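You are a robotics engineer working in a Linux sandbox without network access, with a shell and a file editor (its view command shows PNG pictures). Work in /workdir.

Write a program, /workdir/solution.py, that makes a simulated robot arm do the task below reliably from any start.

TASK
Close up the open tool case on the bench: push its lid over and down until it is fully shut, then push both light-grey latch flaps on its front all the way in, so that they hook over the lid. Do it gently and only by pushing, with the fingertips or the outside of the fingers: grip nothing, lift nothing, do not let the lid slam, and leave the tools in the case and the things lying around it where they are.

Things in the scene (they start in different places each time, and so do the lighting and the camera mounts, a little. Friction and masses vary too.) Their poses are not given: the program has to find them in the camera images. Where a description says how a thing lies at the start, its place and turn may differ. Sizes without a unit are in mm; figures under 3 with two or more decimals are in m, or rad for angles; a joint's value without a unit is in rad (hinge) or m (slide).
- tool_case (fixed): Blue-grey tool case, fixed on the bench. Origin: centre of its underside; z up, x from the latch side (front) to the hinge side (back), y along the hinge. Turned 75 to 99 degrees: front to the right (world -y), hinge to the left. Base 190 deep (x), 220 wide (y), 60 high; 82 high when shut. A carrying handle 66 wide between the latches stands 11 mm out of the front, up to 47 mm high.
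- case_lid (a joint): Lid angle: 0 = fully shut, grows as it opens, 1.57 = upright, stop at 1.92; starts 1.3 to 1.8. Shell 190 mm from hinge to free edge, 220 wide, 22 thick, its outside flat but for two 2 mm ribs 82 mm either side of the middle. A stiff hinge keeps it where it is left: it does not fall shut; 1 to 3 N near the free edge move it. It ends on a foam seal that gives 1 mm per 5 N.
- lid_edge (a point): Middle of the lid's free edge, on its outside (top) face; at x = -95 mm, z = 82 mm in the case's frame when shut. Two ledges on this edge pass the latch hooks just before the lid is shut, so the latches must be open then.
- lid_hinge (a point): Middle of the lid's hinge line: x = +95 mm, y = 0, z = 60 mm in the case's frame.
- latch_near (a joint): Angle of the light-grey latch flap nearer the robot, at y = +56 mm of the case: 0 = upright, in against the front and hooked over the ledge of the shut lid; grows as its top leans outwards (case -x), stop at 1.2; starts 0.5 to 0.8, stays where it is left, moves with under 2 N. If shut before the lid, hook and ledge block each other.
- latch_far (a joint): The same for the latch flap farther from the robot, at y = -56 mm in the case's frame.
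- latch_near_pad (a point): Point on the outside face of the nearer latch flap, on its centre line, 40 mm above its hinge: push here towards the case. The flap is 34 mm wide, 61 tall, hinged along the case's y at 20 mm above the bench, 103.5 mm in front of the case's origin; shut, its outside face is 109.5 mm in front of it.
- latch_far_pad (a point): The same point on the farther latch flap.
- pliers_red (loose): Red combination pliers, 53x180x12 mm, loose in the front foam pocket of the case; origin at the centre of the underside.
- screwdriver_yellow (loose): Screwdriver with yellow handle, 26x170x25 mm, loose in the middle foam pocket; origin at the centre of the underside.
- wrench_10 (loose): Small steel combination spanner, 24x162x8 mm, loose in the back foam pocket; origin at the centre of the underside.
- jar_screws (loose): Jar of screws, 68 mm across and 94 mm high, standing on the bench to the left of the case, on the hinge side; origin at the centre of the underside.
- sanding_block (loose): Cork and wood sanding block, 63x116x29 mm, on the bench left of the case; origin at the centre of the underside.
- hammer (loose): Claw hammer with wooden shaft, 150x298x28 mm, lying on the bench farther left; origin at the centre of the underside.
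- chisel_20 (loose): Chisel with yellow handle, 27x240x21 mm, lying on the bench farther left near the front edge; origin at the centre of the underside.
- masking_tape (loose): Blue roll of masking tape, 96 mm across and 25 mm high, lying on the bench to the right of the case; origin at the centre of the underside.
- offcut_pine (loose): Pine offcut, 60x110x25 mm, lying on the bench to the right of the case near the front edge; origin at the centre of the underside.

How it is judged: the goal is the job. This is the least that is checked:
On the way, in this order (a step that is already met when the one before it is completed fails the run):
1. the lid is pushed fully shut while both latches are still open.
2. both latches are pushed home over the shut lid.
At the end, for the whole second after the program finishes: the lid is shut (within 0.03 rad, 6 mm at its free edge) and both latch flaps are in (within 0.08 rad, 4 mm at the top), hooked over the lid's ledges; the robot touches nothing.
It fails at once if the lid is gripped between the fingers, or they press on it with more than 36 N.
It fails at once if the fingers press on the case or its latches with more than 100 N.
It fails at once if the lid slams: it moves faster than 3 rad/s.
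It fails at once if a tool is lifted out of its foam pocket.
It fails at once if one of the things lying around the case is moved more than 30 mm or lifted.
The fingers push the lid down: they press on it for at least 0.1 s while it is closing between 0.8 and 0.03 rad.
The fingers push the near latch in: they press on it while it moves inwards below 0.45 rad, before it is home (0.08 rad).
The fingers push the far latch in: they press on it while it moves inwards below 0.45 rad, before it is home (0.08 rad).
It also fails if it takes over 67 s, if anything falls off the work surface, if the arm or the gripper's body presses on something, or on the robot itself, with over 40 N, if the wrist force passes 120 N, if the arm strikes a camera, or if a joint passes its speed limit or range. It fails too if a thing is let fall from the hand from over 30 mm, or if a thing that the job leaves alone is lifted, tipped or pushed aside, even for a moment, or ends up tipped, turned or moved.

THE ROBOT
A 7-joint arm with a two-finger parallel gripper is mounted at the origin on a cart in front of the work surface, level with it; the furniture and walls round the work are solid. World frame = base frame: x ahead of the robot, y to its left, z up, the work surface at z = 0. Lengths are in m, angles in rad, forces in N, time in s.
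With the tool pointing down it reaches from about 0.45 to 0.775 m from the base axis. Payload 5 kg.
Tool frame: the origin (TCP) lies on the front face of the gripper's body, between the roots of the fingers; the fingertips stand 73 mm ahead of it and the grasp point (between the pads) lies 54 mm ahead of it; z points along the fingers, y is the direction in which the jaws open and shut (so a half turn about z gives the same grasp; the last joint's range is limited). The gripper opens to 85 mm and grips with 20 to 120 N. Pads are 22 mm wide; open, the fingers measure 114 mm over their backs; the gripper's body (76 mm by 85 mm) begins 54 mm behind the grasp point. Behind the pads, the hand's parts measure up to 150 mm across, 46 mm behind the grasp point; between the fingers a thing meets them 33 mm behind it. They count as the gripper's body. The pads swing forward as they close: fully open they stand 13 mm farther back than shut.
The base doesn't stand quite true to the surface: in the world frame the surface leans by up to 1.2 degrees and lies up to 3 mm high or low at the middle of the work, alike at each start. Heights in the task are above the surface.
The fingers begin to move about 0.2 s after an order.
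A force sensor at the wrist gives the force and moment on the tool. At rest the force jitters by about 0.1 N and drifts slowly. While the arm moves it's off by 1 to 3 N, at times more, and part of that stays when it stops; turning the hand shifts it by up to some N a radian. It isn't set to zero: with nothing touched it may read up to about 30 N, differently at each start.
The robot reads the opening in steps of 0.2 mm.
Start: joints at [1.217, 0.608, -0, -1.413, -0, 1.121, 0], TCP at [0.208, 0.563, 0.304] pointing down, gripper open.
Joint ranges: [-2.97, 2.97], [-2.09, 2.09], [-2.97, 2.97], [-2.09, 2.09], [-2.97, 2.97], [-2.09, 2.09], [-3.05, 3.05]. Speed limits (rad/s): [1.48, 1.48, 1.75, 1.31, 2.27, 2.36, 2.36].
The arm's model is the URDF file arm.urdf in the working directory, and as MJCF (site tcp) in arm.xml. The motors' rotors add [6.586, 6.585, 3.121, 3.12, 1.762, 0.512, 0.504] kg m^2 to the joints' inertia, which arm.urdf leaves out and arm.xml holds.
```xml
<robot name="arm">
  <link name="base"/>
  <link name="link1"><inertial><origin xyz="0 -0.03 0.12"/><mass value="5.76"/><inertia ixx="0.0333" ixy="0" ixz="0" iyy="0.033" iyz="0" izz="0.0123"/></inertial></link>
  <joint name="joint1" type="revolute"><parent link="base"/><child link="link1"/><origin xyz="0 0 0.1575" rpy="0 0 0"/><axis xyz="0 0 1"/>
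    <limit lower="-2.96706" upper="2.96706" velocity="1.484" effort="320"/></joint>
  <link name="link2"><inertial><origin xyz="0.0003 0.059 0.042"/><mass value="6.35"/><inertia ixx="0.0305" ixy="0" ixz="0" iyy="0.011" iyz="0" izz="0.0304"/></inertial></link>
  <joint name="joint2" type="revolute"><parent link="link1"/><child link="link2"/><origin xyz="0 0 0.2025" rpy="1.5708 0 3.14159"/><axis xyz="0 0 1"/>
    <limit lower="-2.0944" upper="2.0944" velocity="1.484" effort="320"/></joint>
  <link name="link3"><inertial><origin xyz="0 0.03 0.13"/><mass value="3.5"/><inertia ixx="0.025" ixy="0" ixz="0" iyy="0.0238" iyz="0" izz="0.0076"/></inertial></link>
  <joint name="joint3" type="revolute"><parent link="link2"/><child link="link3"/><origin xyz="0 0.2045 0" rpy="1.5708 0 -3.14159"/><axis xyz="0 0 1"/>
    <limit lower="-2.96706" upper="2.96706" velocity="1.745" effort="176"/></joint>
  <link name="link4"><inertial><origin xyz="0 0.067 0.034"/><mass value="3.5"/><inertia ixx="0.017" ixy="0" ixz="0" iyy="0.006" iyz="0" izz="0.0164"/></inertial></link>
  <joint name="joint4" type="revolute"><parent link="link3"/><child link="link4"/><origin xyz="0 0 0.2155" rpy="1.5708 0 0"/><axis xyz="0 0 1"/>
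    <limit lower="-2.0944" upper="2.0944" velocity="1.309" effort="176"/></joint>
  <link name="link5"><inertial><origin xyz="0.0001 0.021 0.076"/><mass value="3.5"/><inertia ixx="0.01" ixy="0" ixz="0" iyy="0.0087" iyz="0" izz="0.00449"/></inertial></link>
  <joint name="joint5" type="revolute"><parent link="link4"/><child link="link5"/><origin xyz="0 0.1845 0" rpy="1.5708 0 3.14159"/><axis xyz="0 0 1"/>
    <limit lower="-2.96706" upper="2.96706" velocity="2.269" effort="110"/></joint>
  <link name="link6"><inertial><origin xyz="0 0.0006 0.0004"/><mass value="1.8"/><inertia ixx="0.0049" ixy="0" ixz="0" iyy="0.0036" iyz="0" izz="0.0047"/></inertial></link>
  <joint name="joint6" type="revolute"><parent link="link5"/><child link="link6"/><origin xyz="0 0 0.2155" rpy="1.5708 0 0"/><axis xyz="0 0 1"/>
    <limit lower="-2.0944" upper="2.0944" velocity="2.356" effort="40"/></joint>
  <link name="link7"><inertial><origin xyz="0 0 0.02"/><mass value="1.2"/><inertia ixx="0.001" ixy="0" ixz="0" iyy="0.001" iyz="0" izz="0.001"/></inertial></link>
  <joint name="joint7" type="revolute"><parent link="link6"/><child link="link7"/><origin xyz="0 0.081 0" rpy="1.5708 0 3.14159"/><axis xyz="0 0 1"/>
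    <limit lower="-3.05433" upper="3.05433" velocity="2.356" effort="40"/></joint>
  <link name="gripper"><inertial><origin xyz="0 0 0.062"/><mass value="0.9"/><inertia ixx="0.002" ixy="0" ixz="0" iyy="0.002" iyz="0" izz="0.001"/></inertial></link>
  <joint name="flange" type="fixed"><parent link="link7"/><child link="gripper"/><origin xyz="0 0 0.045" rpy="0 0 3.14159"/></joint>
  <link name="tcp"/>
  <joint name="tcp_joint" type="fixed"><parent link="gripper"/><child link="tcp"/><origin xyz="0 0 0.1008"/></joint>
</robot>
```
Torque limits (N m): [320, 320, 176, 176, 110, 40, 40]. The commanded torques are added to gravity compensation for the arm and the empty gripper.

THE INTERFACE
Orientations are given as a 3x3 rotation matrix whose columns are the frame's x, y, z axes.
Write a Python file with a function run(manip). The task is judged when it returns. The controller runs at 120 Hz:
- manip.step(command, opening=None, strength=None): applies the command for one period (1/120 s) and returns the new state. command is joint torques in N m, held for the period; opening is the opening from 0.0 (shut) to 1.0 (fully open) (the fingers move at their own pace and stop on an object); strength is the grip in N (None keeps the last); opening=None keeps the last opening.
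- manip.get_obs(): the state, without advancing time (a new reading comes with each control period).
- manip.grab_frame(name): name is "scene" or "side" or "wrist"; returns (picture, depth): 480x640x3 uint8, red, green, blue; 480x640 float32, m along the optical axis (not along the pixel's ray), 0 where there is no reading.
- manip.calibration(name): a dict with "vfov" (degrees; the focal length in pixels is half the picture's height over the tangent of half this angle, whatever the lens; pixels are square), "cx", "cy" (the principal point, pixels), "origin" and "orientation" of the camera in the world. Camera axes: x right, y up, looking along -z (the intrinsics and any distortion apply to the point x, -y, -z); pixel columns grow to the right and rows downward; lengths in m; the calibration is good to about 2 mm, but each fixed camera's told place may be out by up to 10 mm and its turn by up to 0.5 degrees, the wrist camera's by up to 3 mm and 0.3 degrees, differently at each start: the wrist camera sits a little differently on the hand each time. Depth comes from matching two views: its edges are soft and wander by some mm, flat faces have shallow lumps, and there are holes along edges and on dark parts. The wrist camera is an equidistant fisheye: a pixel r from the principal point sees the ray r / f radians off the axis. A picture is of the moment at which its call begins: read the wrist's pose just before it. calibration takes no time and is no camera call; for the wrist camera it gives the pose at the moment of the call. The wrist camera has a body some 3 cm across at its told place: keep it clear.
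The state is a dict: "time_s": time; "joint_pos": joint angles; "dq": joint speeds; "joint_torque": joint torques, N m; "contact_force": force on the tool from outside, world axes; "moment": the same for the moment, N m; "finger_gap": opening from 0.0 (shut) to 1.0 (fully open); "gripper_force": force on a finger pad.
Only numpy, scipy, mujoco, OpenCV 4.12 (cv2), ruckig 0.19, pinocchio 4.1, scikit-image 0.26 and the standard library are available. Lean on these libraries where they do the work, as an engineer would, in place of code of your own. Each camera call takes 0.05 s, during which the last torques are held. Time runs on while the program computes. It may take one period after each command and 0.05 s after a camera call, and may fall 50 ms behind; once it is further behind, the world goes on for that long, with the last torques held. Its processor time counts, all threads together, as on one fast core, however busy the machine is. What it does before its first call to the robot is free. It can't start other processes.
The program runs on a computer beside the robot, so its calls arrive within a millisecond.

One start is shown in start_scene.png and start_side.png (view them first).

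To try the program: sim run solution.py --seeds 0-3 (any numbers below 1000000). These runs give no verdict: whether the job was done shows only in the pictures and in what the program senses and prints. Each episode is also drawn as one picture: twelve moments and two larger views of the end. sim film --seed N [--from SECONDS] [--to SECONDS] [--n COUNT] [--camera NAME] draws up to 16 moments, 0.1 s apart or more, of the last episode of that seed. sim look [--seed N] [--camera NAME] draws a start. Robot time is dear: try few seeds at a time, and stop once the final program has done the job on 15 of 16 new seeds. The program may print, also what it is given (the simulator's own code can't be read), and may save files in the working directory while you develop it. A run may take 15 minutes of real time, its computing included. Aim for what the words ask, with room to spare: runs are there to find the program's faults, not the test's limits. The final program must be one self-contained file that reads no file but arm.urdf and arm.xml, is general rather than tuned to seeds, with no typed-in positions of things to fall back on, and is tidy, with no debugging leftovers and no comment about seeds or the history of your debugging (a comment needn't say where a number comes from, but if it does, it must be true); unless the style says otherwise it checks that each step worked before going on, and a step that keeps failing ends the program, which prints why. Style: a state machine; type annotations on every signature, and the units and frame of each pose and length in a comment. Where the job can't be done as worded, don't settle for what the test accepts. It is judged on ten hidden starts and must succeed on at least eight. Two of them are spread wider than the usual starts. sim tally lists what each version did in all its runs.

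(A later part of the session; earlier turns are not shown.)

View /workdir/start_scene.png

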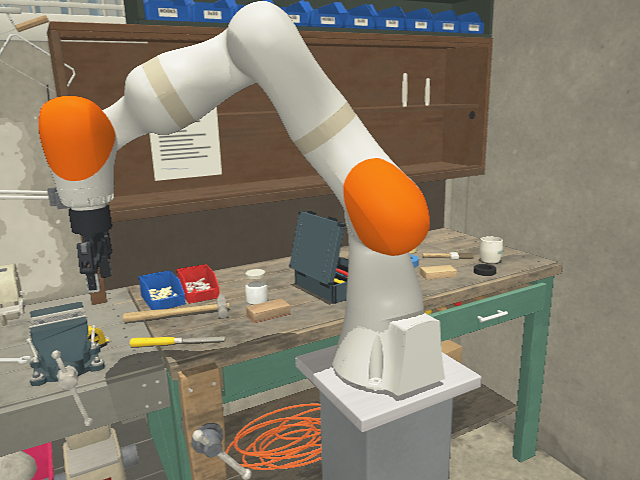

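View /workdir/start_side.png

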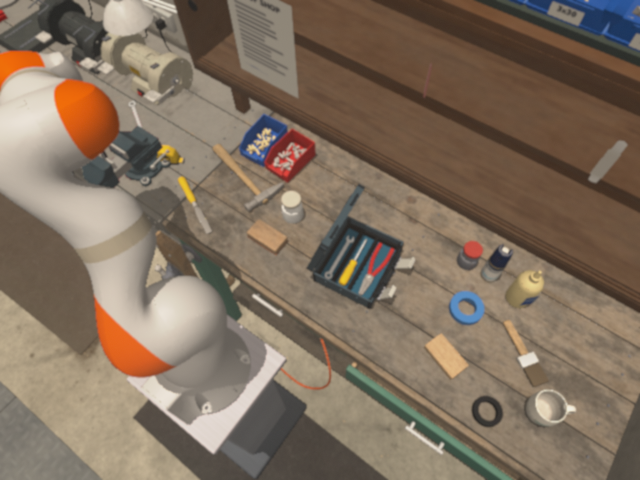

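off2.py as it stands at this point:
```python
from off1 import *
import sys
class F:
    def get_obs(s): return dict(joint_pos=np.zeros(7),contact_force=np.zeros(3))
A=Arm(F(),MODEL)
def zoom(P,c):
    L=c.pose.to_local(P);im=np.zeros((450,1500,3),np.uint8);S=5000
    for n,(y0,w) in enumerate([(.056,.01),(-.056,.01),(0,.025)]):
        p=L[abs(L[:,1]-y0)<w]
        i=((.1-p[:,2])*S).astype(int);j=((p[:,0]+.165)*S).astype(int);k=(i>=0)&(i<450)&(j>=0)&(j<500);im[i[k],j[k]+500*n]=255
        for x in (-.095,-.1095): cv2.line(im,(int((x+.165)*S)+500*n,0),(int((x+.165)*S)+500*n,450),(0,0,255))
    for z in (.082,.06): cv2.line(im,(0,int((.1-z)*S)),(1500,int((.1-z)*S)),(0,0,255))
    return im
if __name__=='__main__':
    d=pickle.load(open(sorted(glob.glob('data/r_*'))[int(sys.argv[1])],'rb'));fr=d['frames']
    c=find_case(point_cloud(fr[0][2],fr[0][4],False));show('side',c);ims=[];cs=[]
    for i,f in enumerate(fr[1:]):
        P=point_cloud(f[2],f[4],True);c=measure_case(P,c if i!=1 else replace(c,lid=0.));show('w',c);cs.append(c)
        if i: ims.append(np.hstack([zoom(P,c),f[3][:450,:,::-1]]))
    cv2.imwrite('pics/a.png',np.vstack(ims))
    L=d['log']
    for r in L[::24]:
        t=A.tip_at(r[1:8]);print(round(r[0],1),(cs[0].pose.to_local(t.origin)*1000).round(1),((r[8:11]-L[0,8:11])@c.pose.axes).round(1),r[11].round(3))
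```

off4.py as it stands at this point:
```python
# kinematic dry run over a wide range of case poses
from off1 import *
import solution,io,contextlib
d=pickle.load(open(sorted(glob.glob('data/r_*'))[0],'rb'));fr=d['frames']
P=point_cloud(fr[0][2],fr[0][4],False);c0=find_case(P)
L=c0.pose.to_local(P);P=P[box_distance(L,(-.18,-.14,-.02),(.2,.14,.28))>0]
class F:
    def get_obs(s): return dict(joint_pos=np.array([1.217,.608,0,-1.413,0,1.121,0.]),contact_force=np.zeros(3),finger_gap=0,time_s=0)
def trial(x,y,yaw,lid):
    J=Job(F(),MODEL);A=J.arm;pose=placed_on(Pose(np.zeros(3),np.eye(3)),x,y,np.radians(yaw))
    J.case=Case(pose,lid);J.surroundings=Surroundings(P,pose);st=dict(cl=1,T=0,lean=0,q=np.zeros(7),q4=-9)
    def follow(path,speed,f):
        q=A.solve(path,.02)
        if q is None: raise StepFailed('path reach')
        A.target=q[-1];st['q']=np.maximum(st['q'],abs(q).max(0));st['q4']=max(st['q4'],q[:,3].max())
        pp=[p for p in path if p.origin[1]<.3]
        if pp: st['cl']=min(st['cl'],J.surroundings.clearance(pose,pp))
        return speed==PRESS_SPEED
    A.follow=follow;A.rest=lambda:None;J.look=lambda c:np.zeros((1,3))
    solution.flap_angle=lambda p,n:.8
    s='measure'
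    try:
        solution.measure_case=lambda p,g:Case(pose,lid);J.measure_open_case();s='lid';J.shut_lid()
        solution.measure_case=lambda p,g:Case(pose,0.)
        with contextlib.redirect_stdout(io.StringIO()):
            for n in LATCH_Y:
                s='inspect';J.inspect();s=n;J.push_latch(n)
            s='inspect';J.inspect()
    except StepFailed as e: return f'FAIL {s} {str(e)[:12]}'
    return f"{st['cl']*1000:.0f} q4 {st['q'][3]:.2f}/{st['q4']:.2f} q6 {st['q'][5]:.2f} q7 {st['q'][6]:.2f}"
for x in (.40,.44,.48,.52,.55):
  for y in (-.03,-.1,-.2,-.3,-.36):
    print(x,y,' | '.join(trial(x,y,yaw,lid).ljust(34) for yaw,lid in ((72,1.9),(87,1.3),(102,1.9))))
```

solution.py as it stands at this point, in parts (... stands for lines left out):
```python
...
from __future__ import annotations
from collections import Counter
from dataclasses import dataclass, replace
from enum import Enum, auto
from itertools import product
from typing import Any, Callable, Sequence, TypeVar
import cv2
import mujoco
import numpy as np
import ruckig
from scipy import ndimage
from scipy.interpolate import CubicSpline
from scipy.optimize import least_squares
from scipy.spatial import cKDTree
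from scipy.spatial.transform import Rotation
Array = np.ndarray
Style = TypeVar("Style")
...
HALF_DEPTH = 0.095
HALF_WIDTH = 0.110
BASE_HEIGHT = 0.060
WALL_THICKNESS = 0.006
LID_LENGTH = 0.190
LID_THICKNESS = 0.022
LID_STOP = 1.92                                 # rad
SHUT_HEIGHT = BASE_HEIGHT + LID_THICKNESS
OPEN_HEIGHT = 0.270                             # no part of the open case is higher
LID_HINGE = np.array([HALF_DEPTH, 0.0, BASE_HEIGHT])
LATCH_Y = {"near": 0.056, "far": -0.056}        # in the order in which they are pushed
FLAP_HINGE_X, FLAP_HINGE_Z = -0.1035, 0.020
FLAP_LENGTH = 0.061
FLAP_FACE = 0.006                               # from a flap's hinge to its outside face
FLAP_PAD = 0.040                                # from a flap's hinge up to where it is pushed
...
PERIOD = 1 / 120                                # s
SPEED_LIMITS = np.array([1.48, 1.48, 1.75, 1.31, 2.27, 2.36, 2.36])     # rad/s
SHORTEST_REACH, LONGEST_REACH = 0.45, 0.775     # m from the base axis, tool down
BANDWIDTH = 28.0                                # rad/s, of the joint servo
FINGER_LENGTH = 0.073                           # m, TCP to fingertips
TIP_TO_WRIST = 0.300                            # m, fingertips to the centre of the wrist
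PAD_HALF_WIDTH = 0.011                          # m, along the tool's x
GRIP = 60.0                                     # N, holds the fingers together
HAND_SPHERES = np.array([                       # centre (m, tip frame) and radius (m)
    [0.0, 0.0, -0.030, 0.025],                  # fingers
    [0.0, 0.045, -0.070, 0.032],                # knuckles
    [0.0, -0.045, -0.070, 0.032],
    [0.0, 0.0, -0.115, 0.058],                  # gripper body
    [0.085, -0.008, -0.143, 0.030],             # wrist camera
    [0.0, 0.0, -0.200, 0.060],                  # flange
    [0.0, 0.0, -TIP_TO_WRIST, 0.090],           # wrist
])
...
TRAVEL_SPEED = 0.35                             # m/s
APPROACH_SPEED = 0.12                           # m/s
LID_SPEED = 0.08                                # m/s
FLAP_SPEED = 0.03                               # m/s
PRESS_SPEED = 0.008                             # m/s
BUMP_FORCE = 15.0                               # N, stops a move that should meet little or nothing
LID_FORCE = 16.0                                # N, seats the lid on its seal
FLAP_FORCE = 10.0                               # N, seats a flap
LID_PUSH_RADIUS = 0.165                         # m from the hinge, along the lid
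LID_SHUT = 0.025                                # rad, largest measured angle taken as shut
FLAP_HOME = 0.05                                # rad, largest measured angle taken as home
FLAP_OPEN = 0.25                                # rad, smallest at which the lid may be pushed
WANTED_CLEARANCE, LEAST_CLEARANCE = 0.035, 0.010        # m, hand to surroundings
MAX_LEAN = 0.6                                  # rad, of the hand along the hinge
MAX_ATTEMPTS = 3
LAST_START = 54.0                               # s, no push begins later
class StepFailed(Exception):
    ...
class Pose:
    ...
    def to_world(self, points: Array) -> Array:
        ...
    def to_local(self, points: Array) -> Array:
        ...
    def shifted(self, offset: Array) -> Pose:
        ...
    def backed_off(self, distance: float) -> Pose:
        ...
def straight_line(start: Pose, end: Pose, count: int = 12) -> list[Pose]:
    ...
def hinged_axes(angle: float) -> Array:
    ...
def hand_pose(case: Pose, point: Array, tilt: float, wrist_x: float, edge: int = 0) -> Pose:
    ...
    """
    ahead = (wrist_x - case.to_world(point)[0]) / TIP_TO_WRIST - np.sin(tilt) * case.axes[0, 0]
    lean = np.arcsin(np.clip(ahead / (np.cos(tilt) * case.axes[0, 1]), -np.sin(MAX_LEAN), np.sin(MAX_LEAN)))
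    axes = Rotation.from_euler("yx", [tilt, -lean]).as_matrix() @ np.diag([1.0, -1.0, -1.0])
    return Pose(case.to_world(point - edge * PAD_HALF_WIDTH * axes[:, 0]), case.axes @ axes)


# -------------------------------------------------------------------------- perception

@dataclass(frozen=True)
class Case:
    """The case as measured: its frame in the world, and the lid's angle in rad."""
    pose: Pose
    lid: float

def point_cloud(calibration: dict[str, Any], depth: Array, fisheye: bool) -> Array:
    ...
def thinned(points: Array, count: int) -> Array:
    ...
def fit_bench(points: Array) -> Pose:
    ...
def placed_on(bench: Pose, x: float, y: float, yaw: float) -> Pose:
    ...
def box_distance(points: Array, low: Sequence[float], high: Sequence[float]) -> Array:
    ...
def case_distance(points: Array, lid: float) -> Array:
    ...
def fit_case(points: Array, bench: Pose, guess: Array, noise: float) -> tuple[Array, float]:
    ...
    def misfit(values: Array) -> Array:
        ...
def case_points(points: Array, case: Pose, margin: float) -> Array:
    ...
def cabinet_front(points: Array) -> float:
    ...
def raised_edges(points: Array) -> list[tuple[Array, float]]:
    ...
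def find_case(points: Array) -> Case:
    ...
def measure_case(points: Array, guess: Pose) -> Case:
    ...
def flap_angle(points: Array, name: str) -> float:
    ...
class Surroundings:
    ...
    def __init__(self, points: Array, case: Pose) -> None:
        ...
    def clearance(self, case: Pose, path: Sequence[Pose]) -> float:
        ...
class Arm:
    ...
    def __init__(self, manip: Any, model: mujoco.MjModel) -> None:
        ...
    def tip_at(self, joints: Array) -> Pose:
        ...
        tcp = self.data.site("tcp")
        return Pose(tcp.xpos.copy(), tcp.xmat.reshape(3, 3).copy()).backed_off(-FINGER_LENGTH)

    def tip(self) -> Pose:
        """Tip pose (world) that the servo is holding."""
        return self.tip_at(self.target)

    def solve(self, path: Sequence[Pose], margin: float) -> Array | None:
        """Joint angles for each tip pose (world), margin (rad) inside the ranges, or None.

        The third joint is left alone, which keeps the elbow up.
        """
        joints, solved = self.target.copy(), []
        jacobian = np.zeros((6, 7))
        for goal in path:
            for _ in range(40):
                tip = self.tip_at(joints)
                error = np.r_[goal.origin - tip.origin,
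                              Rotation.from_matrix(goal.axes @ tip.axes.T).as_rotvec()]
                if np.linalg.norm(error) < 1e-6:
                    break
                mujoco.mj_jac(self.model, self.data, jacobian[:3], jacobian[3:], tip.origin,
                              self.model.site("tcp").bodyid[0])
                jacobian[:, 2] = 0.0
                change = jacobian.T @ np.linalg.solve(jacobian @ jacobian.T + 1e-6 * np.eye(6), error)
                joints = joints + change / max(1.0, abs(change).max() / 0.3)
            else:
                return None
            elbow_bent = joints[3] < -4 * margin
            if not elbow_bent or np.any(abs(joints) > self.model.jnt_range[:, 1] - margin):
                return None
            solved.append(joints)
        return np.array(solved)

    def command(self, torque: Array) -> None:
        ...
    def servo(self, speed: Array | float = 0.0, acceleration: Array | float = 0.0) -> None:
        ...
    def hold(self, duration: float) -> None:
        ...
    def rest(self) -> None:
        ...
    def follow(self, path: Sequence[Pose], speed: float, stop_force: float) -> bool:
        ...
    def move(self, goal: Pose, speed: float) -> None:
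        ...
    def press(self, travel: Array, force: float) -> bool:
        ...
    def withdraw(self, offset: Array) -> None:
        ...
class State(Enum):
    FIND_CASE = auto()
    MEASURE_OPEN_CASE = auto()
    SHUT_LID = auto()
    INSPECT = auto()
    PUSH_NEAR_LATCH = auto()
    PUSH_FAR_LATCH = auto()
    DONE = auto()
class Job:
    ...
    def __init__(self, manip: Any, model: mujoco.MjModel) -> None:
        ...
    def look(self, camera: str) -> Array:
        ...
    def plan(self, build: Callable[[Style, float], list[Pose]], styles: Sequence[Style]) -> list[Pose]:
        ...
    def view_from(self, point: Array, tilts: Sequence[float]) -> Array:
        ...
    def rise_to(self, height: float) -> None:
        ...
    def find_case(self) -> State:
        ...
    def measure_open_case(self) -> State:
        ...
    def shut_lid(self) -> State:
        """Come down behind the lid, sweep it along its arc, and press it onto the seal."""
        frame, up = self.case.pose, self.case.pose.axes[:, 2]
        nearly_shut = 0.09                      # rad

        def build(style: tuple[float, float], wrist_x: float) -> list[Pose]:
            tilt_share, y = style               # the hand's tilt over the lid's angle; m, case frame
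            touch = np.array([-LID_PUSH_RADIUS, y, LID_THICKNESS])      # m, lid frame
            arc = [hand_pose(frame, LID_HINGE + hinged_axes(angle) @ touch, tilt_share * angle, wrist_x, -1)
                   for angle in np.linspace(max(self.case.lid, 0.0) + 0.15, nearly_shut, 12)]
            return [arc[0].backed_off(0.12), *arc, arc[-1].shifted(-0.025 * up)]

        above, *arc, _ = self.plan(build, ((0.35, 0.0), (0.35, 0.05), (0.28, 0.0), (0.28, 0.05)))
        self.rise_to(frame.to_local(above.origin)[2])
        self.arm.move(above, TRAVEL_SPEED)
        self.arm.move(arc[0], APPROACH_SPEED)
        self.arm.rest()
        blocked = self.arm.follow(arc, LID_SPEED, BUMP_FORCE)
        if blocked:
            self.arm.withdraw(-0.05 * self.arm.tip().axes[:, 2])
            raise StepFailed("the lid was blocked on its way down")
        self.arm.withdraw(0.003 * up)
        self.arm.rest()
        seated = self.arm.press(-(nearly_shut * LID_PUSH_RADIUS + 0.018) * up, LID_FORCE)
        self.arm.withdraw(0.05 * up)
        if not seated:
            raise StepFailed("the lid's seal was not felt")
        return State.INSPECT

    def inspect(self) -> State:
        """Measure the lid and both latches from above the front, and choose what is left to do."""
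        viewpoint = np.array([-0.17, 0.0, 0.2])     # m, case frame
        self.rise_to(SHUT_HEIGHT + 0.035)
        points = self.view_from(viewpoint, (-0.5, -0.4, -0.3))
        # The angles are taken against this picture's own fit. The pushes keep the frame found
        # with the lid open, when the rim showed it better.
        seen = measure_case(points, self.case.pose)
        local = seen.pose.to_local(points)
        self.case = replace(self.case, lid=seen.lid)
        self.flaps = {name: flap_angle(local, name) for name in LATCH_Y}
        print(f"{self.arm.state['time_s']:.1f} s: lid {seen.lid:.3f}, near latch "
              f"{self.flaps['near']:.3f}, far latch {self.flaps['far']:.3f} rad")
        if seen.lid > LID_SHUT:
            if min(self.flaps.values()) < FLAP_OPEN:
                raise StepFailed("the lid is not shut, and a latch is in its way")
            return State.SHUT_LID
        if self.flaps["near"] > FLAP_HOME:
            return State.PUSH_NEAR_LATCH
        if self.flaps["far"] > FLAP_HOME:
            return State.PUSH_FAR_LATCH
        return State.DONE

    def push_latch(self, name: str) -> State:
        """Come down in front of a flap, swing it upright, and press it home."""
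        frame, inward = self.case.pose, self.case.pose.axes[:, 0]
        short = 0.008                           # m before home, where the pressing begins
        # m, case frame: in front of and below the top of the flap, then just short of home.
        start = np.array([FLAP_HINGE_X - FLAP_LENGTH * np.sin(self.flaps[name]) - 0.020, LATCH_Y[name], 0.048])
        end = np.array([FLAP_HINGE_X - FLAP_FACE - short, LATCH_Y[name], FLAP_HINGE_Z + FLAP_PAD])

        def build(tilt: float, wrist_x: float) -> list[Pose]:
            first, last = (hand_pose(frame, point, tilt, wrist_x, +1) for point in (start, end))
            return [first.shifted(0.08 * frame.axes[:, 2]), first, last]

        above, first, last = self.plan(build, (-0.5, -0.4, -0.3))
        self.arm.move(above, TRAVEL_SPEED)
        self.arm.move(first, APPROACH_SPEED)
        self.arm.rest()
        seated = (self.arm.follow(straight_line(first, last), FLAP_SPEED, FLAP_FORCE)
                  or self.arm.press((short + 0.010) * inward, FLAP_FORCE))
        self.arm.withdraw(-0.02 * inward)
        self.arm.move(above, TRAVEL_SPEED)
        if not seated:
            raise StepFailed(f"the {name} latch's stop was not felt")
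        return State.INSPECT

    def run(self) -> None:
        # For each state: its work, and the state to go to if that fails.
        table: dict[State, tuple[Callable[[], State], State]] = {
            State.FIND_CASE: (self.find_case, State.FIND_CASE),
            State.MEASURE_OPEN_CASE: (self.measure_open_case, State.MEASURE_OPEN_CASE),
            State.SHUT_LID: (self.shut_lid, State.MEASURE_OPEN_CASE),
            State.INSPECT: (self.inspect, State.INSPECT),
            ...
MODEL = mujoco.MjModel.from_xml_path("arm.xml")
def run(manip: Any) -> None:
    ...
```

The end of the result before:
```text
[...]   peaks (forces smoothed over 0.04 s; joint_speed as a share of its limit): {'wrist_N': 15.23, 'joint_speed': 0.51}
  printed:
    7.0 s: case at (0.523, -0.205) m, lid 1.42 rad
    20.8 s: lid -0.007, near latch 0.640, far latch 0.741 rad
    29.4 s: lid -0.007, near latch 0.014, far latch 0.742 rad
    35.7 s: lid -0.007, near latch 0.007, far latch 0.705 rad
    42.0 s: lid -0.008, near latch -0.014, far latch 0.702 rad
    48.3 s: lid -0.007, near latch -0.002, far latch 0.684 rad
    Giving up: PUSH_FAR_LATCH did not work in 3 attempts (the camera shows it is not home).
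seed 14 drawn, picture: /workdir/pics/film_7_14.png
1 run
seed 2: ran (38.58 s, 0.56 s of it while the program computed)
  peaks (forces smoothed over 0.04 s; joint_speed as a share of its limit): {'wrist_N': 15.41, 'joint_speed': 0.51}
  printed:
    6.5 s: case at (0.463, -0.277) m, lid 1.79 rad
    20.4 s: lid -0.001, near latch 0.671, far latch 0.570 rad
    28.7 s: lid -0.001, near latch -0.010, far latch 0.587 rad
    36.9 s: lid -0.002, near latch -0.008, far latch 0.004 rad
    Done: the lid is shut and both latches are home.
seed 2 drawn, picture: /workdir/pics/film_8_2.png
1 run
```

```bash
cd /workdir; python off2.py -2 2>&1 | tail -3; sed -i 's/c=measure_case(P,c if i!=1 else replace(c,lid=0.))/c=measure_case(P,c.pose)/' off2.py; python off2.py -2 | awk '$1=="w"||$1=="side"||($1>28.5&&$1<36)'; sim film --seed 14 --from 29.5 --to 34.5 --n 12 --camera wrist
```

View /workdir/pics/film_7_14.png

```text
    x, y, z = case.to_local(points).T
              ^^^^^^^^^^^^^
AttributeError: 'Case' object has no attribute 'to_local'
side [ 0.5254 -0.2075 -0.0007] 96.75 1.488 [ 0.0015 -0.0072]
w [ 0.5226 -0.205   0.0028] 95.23 1.422 [ 0.0078 -0.0095]
w [ 0.524  -0.2073  0.0021] 95.44 -0.007 [ 0.0076 -0.009 ]
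w [ 0.525  -0.2071  0.0021] 95.27 -0.008 [ 0.0077 -0.0089]
w [ 0.5256 -0.2072  0.002 ] 95.4 -0.007 [ 0.0076 -0.009 ]
w [ 0.5188 -0.2074  0.0021] 95.73 -0.007 [ 0.0078 -0.0093]
w [ 0.5235 -0.207   0.0021] 95.26 -0.007 [ 0.0078 -0.009 ]
28.7 [-169.9   20.5  171.8] [ 1.  -0.2  0.1] 0.0
28.9 [-170.     3.2  195.5] [ 0.5 -0.2  0.7] 0.0
29.1 [-170.    0.  200.] [-0.1  0.1 -0.2] 0.0
29.3 [-170.   -0.  200.] [ 0.1  0.  -0.2] 0.0
29.7 [-170.   -0.  200.] [ 0.2 -0.  -0.2] 0.0
29.9 [-170.1   -0.8  198.9] [-0.1  0.6  0.8] 0.0
30.1 [-171.   -12.8  183.1] [1.2 0.1 0.1] 0.0
30.3 [-172.7  -36.7  151.6] [ 0.2  0.2 -1.2] 0.0
30.5 [-174.1  -54.8  127.9] [-0.8 -0.4 -0.8] 0.0
30.7 [-174.4  -58.3  123.3] [ 0.  -0.   0.2] 0.0
30.9 [-174.4  -58.3  119.3] [-0.1  0.6  1.4] 0.0
31.1 [-174.4  -58.3   96.9] [-0.   0.6 -0.1] 0.0
31.3 [-174.4  -58.3   73. ] [ 1.   0.5 -0.6] 0.0
31.5 [-174.4  -58.3   49.5] [ 0.1  0.4 -1.1] 0.0
31.7 [-174.4  -58.3   43.3] [ 0.1 -0.1  0.3] 0.0
31.9 [-174.4  -58.3   43.3] [ 0.4 -0.   0. ] 0.0
32.1 [-172.4  -58.3   43.7] [-0.4  0.1 -0.5] 0.0
32.3 [-166.7  -58.3   45.2] [-0.3 -0.1 -0.8] 0.0
32.5 [-160.8  -58.3   46.7] [ 0.3  0.3 -0.3] 0.0
32.7 [-156.7  -58.4   48.3] [-5.6  2.3  6.5] -0.0
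32.9 [-156.8  -58.4   48.2] [-4.9  1.2  4.1] -0.0
33.1 [-163.6  -58.2   47.9] [ 1.2 -0.8 -0.4] -0.0
33.3 [-175.9  -58.3   47.9] [-0.3 -0.2 -0.1] -0.0
33.5 [-175.9  -58.3   49. ] [ 0.   0.1 -1.2] -0.0
33.7 [-175.6  -58.3   67.6] [ 0.4  0.  -0.5] -0.0
33.9 [-174.9  -58.3  101.9] [-0.6  0.2 -0.2] -0.0
34.1 [-174.4  -58.3  121.8] [0.1 0.1 1.2] -0.0
34.3 [-174.3  -58.3  123.2] [ 0.2  0.  -0.5] -0.0
34.5 [-174.4  -58.3  123.2] [ 0.2 -0.3 -0. ] -0.0
34.7 [-174.1  -54.9  127.7] [ 0.  -0.  -1.3] -0.0
34.9 [-172.9  -37.1  151.3] [ 0.4 -0.3 -0.4] -0.0
35.1 [-171.   -13.2  182.8] [1.  0.8 0.5] -0.0
35.3 [-170.1   -0.9  198.8] [ 0.4 -0.2  0.3] 0.0
35.5 [-170.    0.  200.] [-0.2 -0.1 -0.1] 0.0
35.7 [-170.   -0.  200.] [-0.1 -0.3  0.1] 0.0
picture: /workdir/pics/part_0_14.png
```

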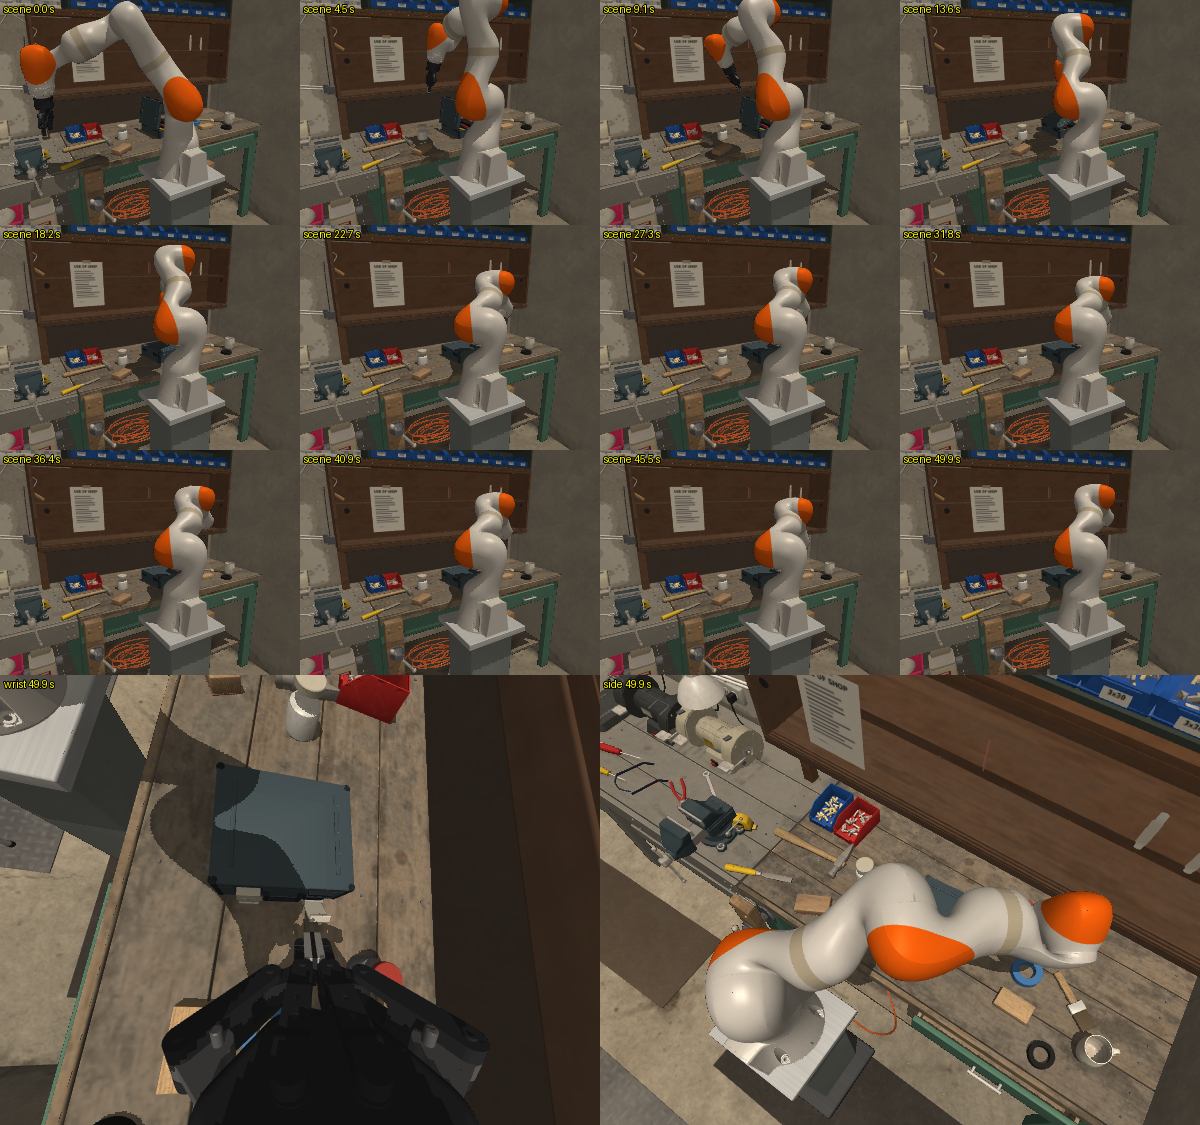

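```bash
cd /workdir; cat > off5.py <<'E'
from off2 import *
def contacts(f):
    d=pickle.load(open(f,'rb'));fr=d['frames'];L=d['log']
    c=find_case(point_cloud(fr[0][2],fr[0][4],False));c=measure_case(point_cloud(fr[1][2],fr[1][4],True),c.pose)
    show('',c)
    Fm=np.linalg.norm(L[:,8:11]-L[0,8:11],axis=1);Fs=np.convolve(Fm,np.ones(5)/5,'same');lab,n=ndimage.label(Fs>6)
    for i in range(1,n+1):
        k=np.nonzero(lab==i)[0];j=k[np.argmax(Fs[k])];t=A.tip_at(L[j,1:8]);ax=c.pose.axes.T@t.axes
        print('   t %.1f F %.1f'%(L[j,0],Fs[j]),'edge+',(c.pose.to_local(t.origin+.011*t.axes[:,0])*1000).round(1),'toolz',ax[:,2].round(2),'F',((L[j,8:11]-L[0,8:11])@c.pose.axes).round(1))
    return d
if __name__=='__main__':
  for f in sorted(glob.glob('data/r_*'))[-int(sys.argv[1]):]: d=contacts(f)
  f=d['frames'][2];L=d['log'];t=A.tip_at(L[np.searchsorted(L[:,0],f[1]-.1),1:8])
  p=t.to_local(point_cloud(f[2],f[4],True));p=p[(abs(p[:,0])<.03)&(abs(p[:,1])<.04)&(p[:,2]>-.06)&(p[:,2]<.01)]
  im=np.zeros((700,1400,3),np.uint8)
  for q in p:
    col=cv2.applyColorMap(np.uint8([[np.clip(q[0]/.025*255,0,255)]]),cv2.COLORMAP_TURBO)[0,0].tolist()
    cv2.circle(im,(int(400+q[1]*1e4),int(600+q[2]*1e4)),2,col,-1);cv2.circle(im,(int(1100+q[0]*1e4),int(600+q[2]*1e4)),1,col,-1)
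  im[::100]=90;im[:,::100]=90;cv2.imwrite('pics/a.png',im)
E
python off5.py 4
```

View /workdir/pics/a.png

View /workdir/pics/part_0_14.png

```text
 [ 0.4848 -0.1051 -0.0008] 77.7 1.79 [ 0.0056 -0.0075]
   t 10.2 F 6.2 edge+ [143.   -1.8 214.7] toolz [-0.43 -0.14 -0.89] F [4.9 0.8 3.5]
   t 16.4 F 16.5 edge+ [-46.5  -0.4  81.6] toolz [-0.03 -0.16 -0.99] F [-3.6  3.9 15.6]
   t 24.7 F 10.1 edge+ [-112.7   53.4   59.8] toolz [ 0.48  0.01 -0.88] F [-9.   1.8  5.4]
   t 32.6 F 10.1 edge+ [-113.1  -58.5   59.8] toolz [ 0.48  0.   -0.88] F [-9.4  1.7  4.7]
 [ 0.4136 -0.2578 -0.0004] 84.34 1.304 [ 0.0065 -0.0075]
   t 16.5 F 16.2 edge+ [-45.9  -0.2  79.6] toolz [-0.03  0.07 -1.  ] F [-1.5  1.6 16.1]
   t 24.8 F 10.5 edge+ [-107.6   55.9   60. ] toolz [ 0.48 -0.03 -0.88] F [-9.3  1.9  5.6]
   t 33.6 F 10.2 edge+ [-107.9  -56.2   60. ] toolz [ 0.48 -0.   -0.88] F [-9.3  1.6  4.9]
 [ 0.5226 -0.205   0.0028] 95.23 1.422 [ 0.0078 -0.0095]
   t 17.8 F 15.7 edge+ [-46.   -0.3  76.5] toolz [-0.03 -0.07 -1.  ] F [-1.3  3.5 15.8]
   t 26.4 F 10.0 edge+ [-108.6   55.9   60. ] toolz [ 0.48  0.   -0.88] F [-9.1  0.9  4.6]
   t 32.6 F 10.5 edge+ [-147.   -56.2   52.9] toolz [ 0.48 -0.38 -0.79] F [-8.9  2.4  6.6]
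   t 39.0 F 10.3 edge+ [-145.9  -56.2   52.9] toolz [ 0.48 -0.38 -0.79] F [-8.9  1.8  7. ]
   t 39.2 F 6.1 edge+ [-146.   -56.2   52.9] toolz [ 0.48 -0.38 -0.79] F [-4.6  1.   3.8]
   t 45.3 F 10.5 edge+ [-144.1  -56.2   53.5] toolz [ 0.48 -0.38 -0.79] F [-8.6  1.7  7.4]
   t 45.4 F 6.2 edge+ [-144.2  -56.2   53.5] toolz [ 0.48 -0.38 -0.79] F [-4.5  0.7  4.3]
   t 45.5 F 6.2 edge+ [-144.1  -56.2   53.4] toolz [ 0.48 -0.38 -0.79] F [-4.5  0.5  4.2]
 [ 0.4634 -0.2767 -0.0031] 77.46 1.787 [ 0.0037 -0.0089]
   t 17.7 F 16.1 edge+ [-45.9  -0.1  82.4] toolz [-0.03  0.14 -0.99] F [-2.8  0.8 15.9]
   t 25.7 F 10.5 edge+ [-111.    55.8   60. ] toolz [ 0.48 -0.03 -0.88] F [-9.7  1.7  5.1]
   t 34.0 F 10.6 edge+ [-110.4  -56.1   60. ] toolz [ 0.48  0.01 -0.88] F [-10.1   1.1   4.1]
```

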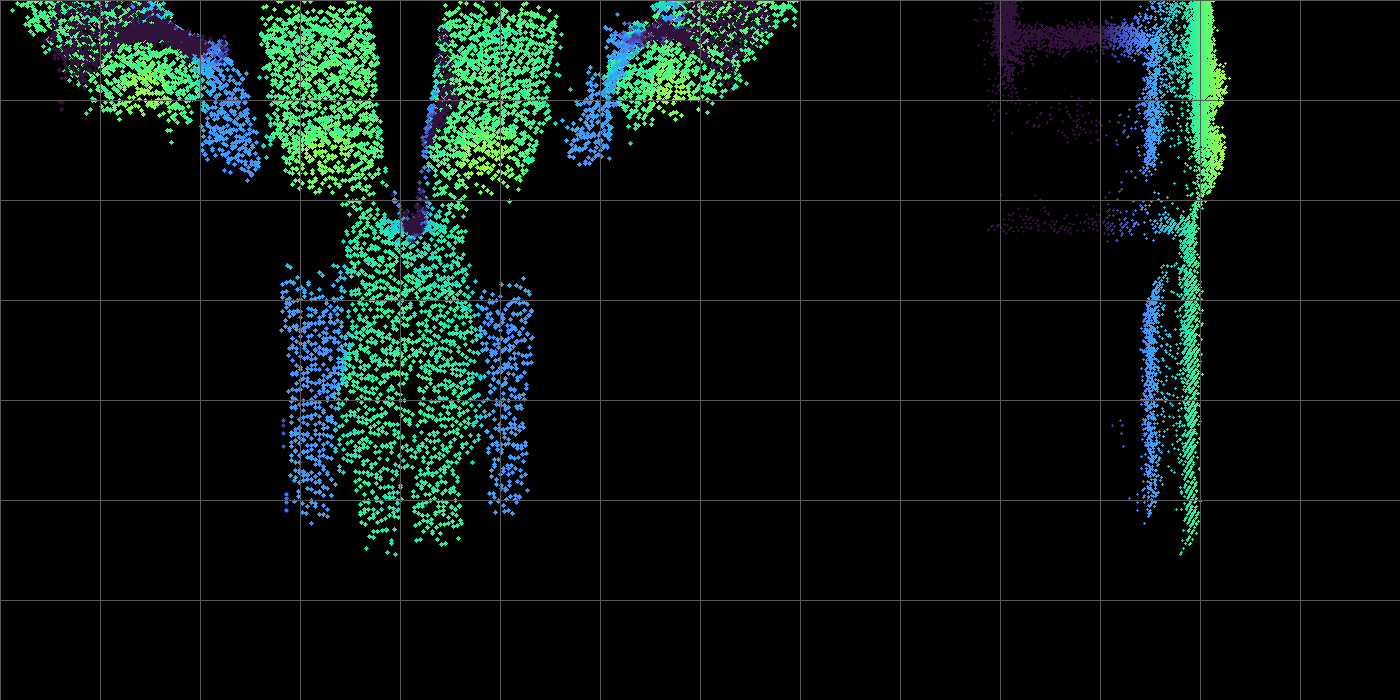

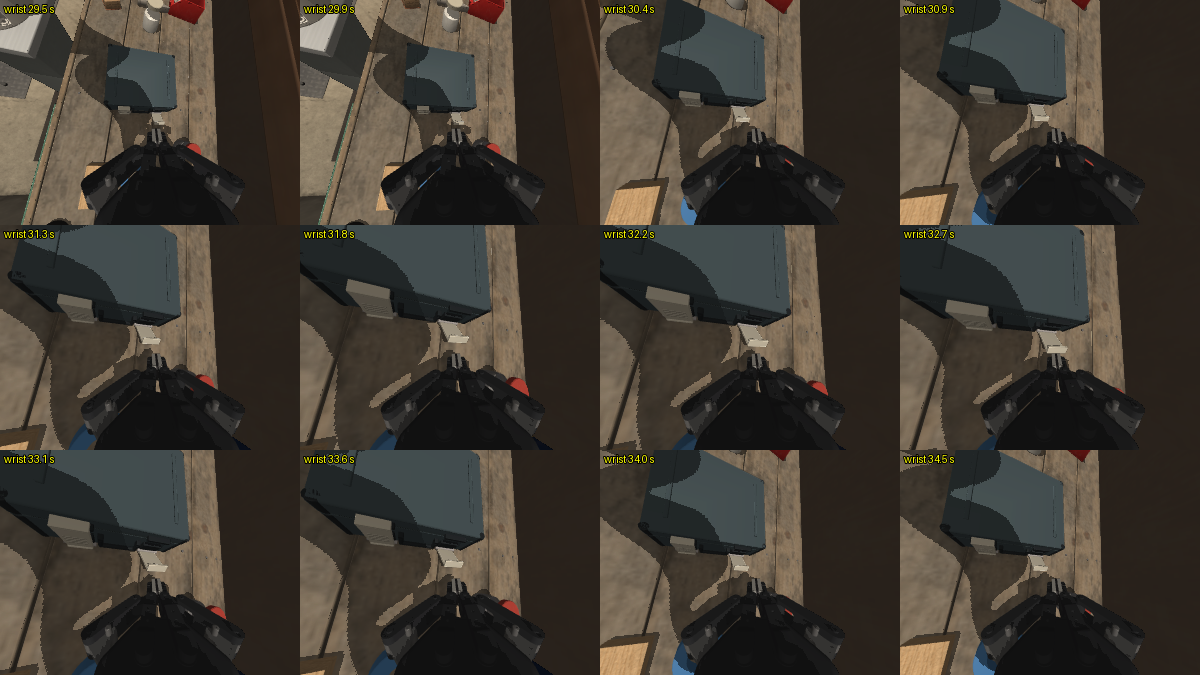

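```bash
cd /workdir; python - <<'E'
s=open('solution.py').read()
def rep(a,b,n=1):
    global s
    assert s.count(a)==n,a
    s=s.replace(a,b)
rep('''# -------------------------------------------------------------------------- perception
''','''def flap_track(name: str, angle: float, tilt: float, short: float) -> Array:
    """Points (m, case frame) for the tips' leading edge to swing in a flap that stands at angle.

    They begin clear of the flap, stay well below its top as that rises, and end short (m)
    of its pad point when home. While the flap leans more than the fingers do (tilt), its top
    rests on the side of the pads.
    """
    angles = np.linspace(angle, 0.0, 20)
    overlap = FLAP_LENGTH - FLAP_PAD - 0.007 * angles       # m; less when low, to pass over flat things
    slope = np.minimum(angles, abs(tilt))
    x = FLAP_HINGE_X - FLAP_LENGTH * np.sin(angles) - FLAP_FACE * np.cos(angles) + overlap * np.sin(slope)
    z = FLAP_HINGE_Z + FLAP_LENGTH * np.cos(angles) - FLAP_FACE * np.sin(angles) - overlap * np.cos(slope)
    steps = np.linspace(x[0] - 0.023, x[-1] - short, 8)
    return np.column_stack([steps, np.full(len(steps), LATCH_Y[name]), np.interp(steps, x, z)])


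# -------------------------------------------------------------------------- perception
''')
rep('''    def solve(self''','''    def measured_tip(self) -> Pose:
        """Tip pose (world) by the joint encoders; under load it is a little off the held one."""
        return self.tip_at(self.state["joint_pos"])

    def solve(self''')
rep('''        self.arm.withdraw(0.05 * up)
        if not seated:
            raise StepFailed("the lid's seal was not felt")
''','''        height_error = frame.to_local(self.arm.measured_tip().origin)[2] - SHUT_HEIGHT
        self.arm.withdraw(0.05 * up)
        if not seated or abs(height_error) > TOUCH_TOLERANCE:
            raise StepFailed("the lid's seal was not felt where it should be")
        # Touch gives the case's height better than the camera does, and the flaps need it.
        self.case = replace(self.case, pose=frame.shifted(height_error * up))
''')
rep("LID_SHUT = ","TOUCH_TOLERANCE = 0.010                         # m, between where a stop is seen and is felt\nLID_SHUT = ")
a=s.index("        # m, case frame: in front of and below");b=s.index("        return State.INSPECT",a)
s=s[:a]+'''
        def build(tilt: float, wrist_x: float) -> list[Pose]:
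            swing = [hand_pose(frame, point, tilt, wrist_x, +1)
                     for point in flap_track(name, self.flaps[name], tilt, short)]
            return [swing[0].shifted(0.08 * frame.axes[:, 2]), *swing]

        above, *swing = self.plan(build, (-0.5, -0.4, -0.3))
        self.arm.move(above, TRAVEL_SPEED)
        self.arm.move(swing[0], APPROACH_SPEED)
        self.arm.rest()
        seated = (self.arm.follow(swing, FLAP_SPEED, FLAP_FORCE)
                  or self.arm.press((short + TOUCH_TOLERANCE) * inward, FLAP_FORCE))
        left_to_go = short + (swing[-1].origin - self.arm.measured_tip().origin) @ inward
        self.arm.withdraw(-0.02 * inward)
        self.arm.move(above, TRAVEL_SPEED)
        if not seated or left_to_go > TOUCH_TOLERANCE:
            raise StepFailed(f"the {name} latch's stop was not felt where it should be")
'''+s[b:]
rep('''        # The angles are taken against this picture's own fit. The pushes keep the frame found
        # with the lid open, when the rim showed it better.
''','''        # The angles are taken against this picture's own fit, but a shut case shows little of
        # its sides: the place along the hinge, and the pushes, keep to the frame already known.
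''')
rep("""        local = seen.pose.to_local(points)
""","""        local = seen.pose.to_local(points)
        local[:, 1] = self.case.pose.to_local(points)[:, 1]
""")
open('solution.py','w').write(s)
from solution import *
for a in (.1,.5,.8): print((flap_track('near',a,-.5,.008)[:,[0,2]]*1000).round().T)
E
cat > /tmp/p.py <<'E'
s=open('/workdir/off4.py').read()
s=s.replace("A.follow=follow;","A.follow=follow;solution.TOUCH_TOLERANCE=1;solution.print=lambda *a:None;A.press=lambda *a:True;solution.replace=lambda c,**k:replace(c,**{n:v for n,v in k.items() if n!='pose'});")
s=s.replace("(.40,.44,.48,.52,.55)","(.37,.41,.46,.50,.53,.55,.57)").replace("(-.03,-.1,-.2,-.3,-.36)","(-.05,-.2,-.3,-.35)").replace("(102,1.9)","(100,1.9)")
open('/workdir/off4.py','w').write(s)
E
python /tmp/p.py; OMP_NUM_THREADS=1 python off4.py; cat solution.py tail.py > dev.py; sim run dev.py --seeds 14; python off5.py 1
```

```text
[[-137. -134. -131. -128. -126. -123. -120. -118.]
 [  60.   60.   60.   60.   60.   60.   60.   60.]]
[[-153. -148. -143. -138. -133. -128. -123. -118.]
 [  55.   55.   55.   55.   55.   56.   58.   59.]]
[[-167. -160. -153. -146. -139. -132. -125. -118.]
 [  45.   45.   45.   45.   49.   54.   58.   59.]]
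0.37 -0.05 96 q4 2.04/-1.26 q6 1.67 q7 2.55   | 79 q4 2.04/-1.26 q6 1.61 q7 2.68   | 86 q4 1.98/-1.26 q6 1.88 q7 2.77  
0.37 -0.2 112 q4 2.01/-1.26 q6 1.44 q7 2.60  | 100 q4 1.99/-1.23 q6 1.49 q7 2.76  | 86 q4 2.01/-1.14 q6 1.68 q7 2.81  
0.37 -0.3 96 q4 2.01/-1.03 q6 1.50 q7 2.59   | 100 q4 1.99/-0.83 q6 1.62 q7 2.76  | 68 q4 2.02/-0.72 q6 1.75 q7 2.83  
0.37 -0.35 96 q4 2.01/-0.79 q6 1.60 q7 2.58   | 100 q4 1.98/-0.52 q6 1.75 q7 2.76  | 63 q4 2.04/-0.43 q6 1.90 q7 2.84  
0.41 -0.05 91 q4 2.04/-1.26 q6 1.64 q7 2.48   | 97 q4 1.98/-1.26 q6 1.50 q7 2.71   | 46 q4 2.00/-1.26 q6 1.81 q7 2.72  
0.41 -0.2 91 q4 1.97/-1.26 q6 1.43 q7 2.54   | 97 q4 2.01/-1.12 q6 1.50 q7 2.71   | 46 q4 2.04/-1.01 q6 1.61 q7 2.76  
0.41 -0.3 91 q4 1.97/-0.93 q6 1.51 q7 2.53   | 97 q4 2.02/-0.68 q6 1.66 q7 2.71   | 46 q4 1.99/-0.53 q6 1.82 q7 2.78  
0.41 -0.35 91 q4 1.98/-0.66 q6 1.64 q7 2.52   | 119 q4 2.03/-0.47 q6 1.80 q7 2.71  | 61 q4 2.00/-0.41 q6 1.91 q7 2.79  
0.46 -0.05 41 q4 2.04/-1.20 q6 1.67 q7 2.49   | 47 q4 1.98/-1.26 q6 1.43 q7 2.63   | 40 q4 1.97/-1.26 q6 1.68 q7 2.81  
0.46 -0.2 41 q4 2.00/-1.19 q6 1.45 q7 2.47   | 47 q4 2.03/-0.95 q6 1.52 q7 2.64   | 40 q4 1.99/-0.96 q6 1.63 q7 2.80  
0.46 -0.3 41 q4 2.01/-0.77 q6 1.56 q7 2.46   | 61 q4 1.98/-0.50 q6 1.72 q7 2.64   | 40 q4 2.02/-0.42 q6 1.88 q7 2.76  
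0.46 -0.35 41 q4 2.02/-0.42 q6 1.73 q7 2.46   | 85 q4 1.99/-0.46 q6 1.83 q7 2.72   | 58 q4 2.03/-0.41 q6 1.86 q7 2.90  
0.5 -0.05 46 q4 1.98/-1.17 q6 1.69 q7 2.42   | 36 q4 1.93/-1.26 q6 1.45 q7 2.57   | 29 q4 1.91/-1.26 q6 1.65 q7 2.92  
0.5 -0.2 46 q4 2.03/-1.07 q6 1.47 q7 2.41   | 36 q4 1.98/-0.92 q6 1.55 q7 2.59   | 32 q4 1.96/-0.91 q6 1.62 q7 2.95  
0.5 -0.3 46 q4 1.97/-0.60 q6 1.62 q7 2.41   | 50 q4 2.02/-0.45 q6 1.80 q7 2.59   | 28 q4 1.99/-0.40 q6 1.82 q7 2.95  
0.5 -0.35 46 q4 1.98/-0.45 q6 1.71 q7 2.41   | 50 q4 2.03/-0.44 q6 1.78 q7 2.87   | 35 q4 2.01/-0.42 q6 1.88 q7 2.97  
0.53 -0.05 35 q4 1.94/-1.18 q6 1.65 q7 2.36   | 36 q4 1.90/-1.26 q6 1.40 q7 2.62   | 16 q4 1.93/-1.22 q6 1.67 q7 2.93  
0.53 -0.2 35 q4 1.99/-0.97 q6 1.43 q7 2.37   | 36 q4 1.95/-0.92 q6 1.59 q7 2.60   | 17 q4 1.98/-0.93 q6 1.50 q7 2.93  
0.53 -0.3 35 q4 2.02/-0.43 q6 1.69 q7 2.37   | 36 q4 1.99/-0.47 q6 1.80 q7 2.78   | FAIL far no way of ho             
0.53 -0.35 35 q4 2.03/-0.52 q6 1.76 q7 2.50   | 36 q4 2.00/-0.44 q6 1.83 q7 2.89   | 11 q4 2.03/-0.42 q6 1.77 q7 2.95  
0.55 -0.05 26 q4 1.91/-1.26 q6 1.46 q7 2.33   | 27 q4 1.95/-1.26 q6 1.47 q7 2.77   | FAIL far no way of ho             
0.55 -0.2 26 q4 1.96/-0.97 q6 1.45 q7 2.34   | 28 q4 2.00/-1.01 q6 1.45 q7 2.81   | 2 q4 2.00/-0.90 q6 1.49 q7 2.94   
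0.55 -0.3 26 q4 2.00/-0.43 q6 1.64 q7 2.34   | 26 q4 2.03/-0.55 q6 1.70 q7 2.91   | FAIL far no way of ho             
0.55 -0.35 26 q4 2.01/-0.40 q6 1.81 q7 2.46   | 25 q4 2.04/-0.41 q6 1.71 q7 2.93   | FAIL far no way of ho             
0.57 -0.05 FAIL lid no way of ho              | 18 q4 2.00/-1.26 q6 1.43 q7 2.91   | FAIL inspect no way of ho         
0.57 -0.2 FAIL lid no way of ho              | 19 q4 2.04/-1.01 q6 1.44 q7 2.91   | FAIL inspect no way of ho         
0.57 -0.3 FAIL lid no way of ho              | 12 q4 1.98/-0.52 q6 1.70 q7 2.95   | FAIL inspect no way of ho         
0.57 -0.35 FAIL lid no way of ho              | FAIL far no way of ho              | FAIL inspect no way of ho         
seed 14: ran (41.06 s, 0.71 s of it while the program computed)
  peaks (forces smoothed over 0.04 s; joint_speed as a share of its limit): {'wrist_N': 15.55, 'joint_speed': 0.51}
  printed:
    7.0 s: case at (0.523, -0.205) m, lid 1.42 rad
    20.7 s: lid -0.007, near latch 0.644, far latch 0.758 rad
    29.5 s: lid -0.007, near latch 0.006, far latch 0.757 rad
    INSPECT failed: the far latch is not in view
    39.4 s: lid -0.007, near latch 0.001, far latch 0.021 rad
    Done: the lid is shut and both latches are home.
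seed 14 drawn, picture: /workdir/pics/film_9_14.png
1 run
 [ 0.5227 -0.2053  0.0028] 95.38 1.424 [ 0.0077 -0.0093]
   t 17.8 F 16.0 edge+ [-46.   -0.3  76.3] toolz [-0.03 -0.07 -1.  ] F [-1.4  3.3 15.8]
   t 26.4 F 10.1 edge+ [-108.2   55.9   54.1] toolz [ 0.48  0.   -0.88] F [-9.7  1.3  4.1]
   t 35.4 F 9.9 edge+ [-108.3  -56.2   54.1] toolz [ 0.48 -0.37 -0.8 ] F [-9.2  2.1  4.3]
```

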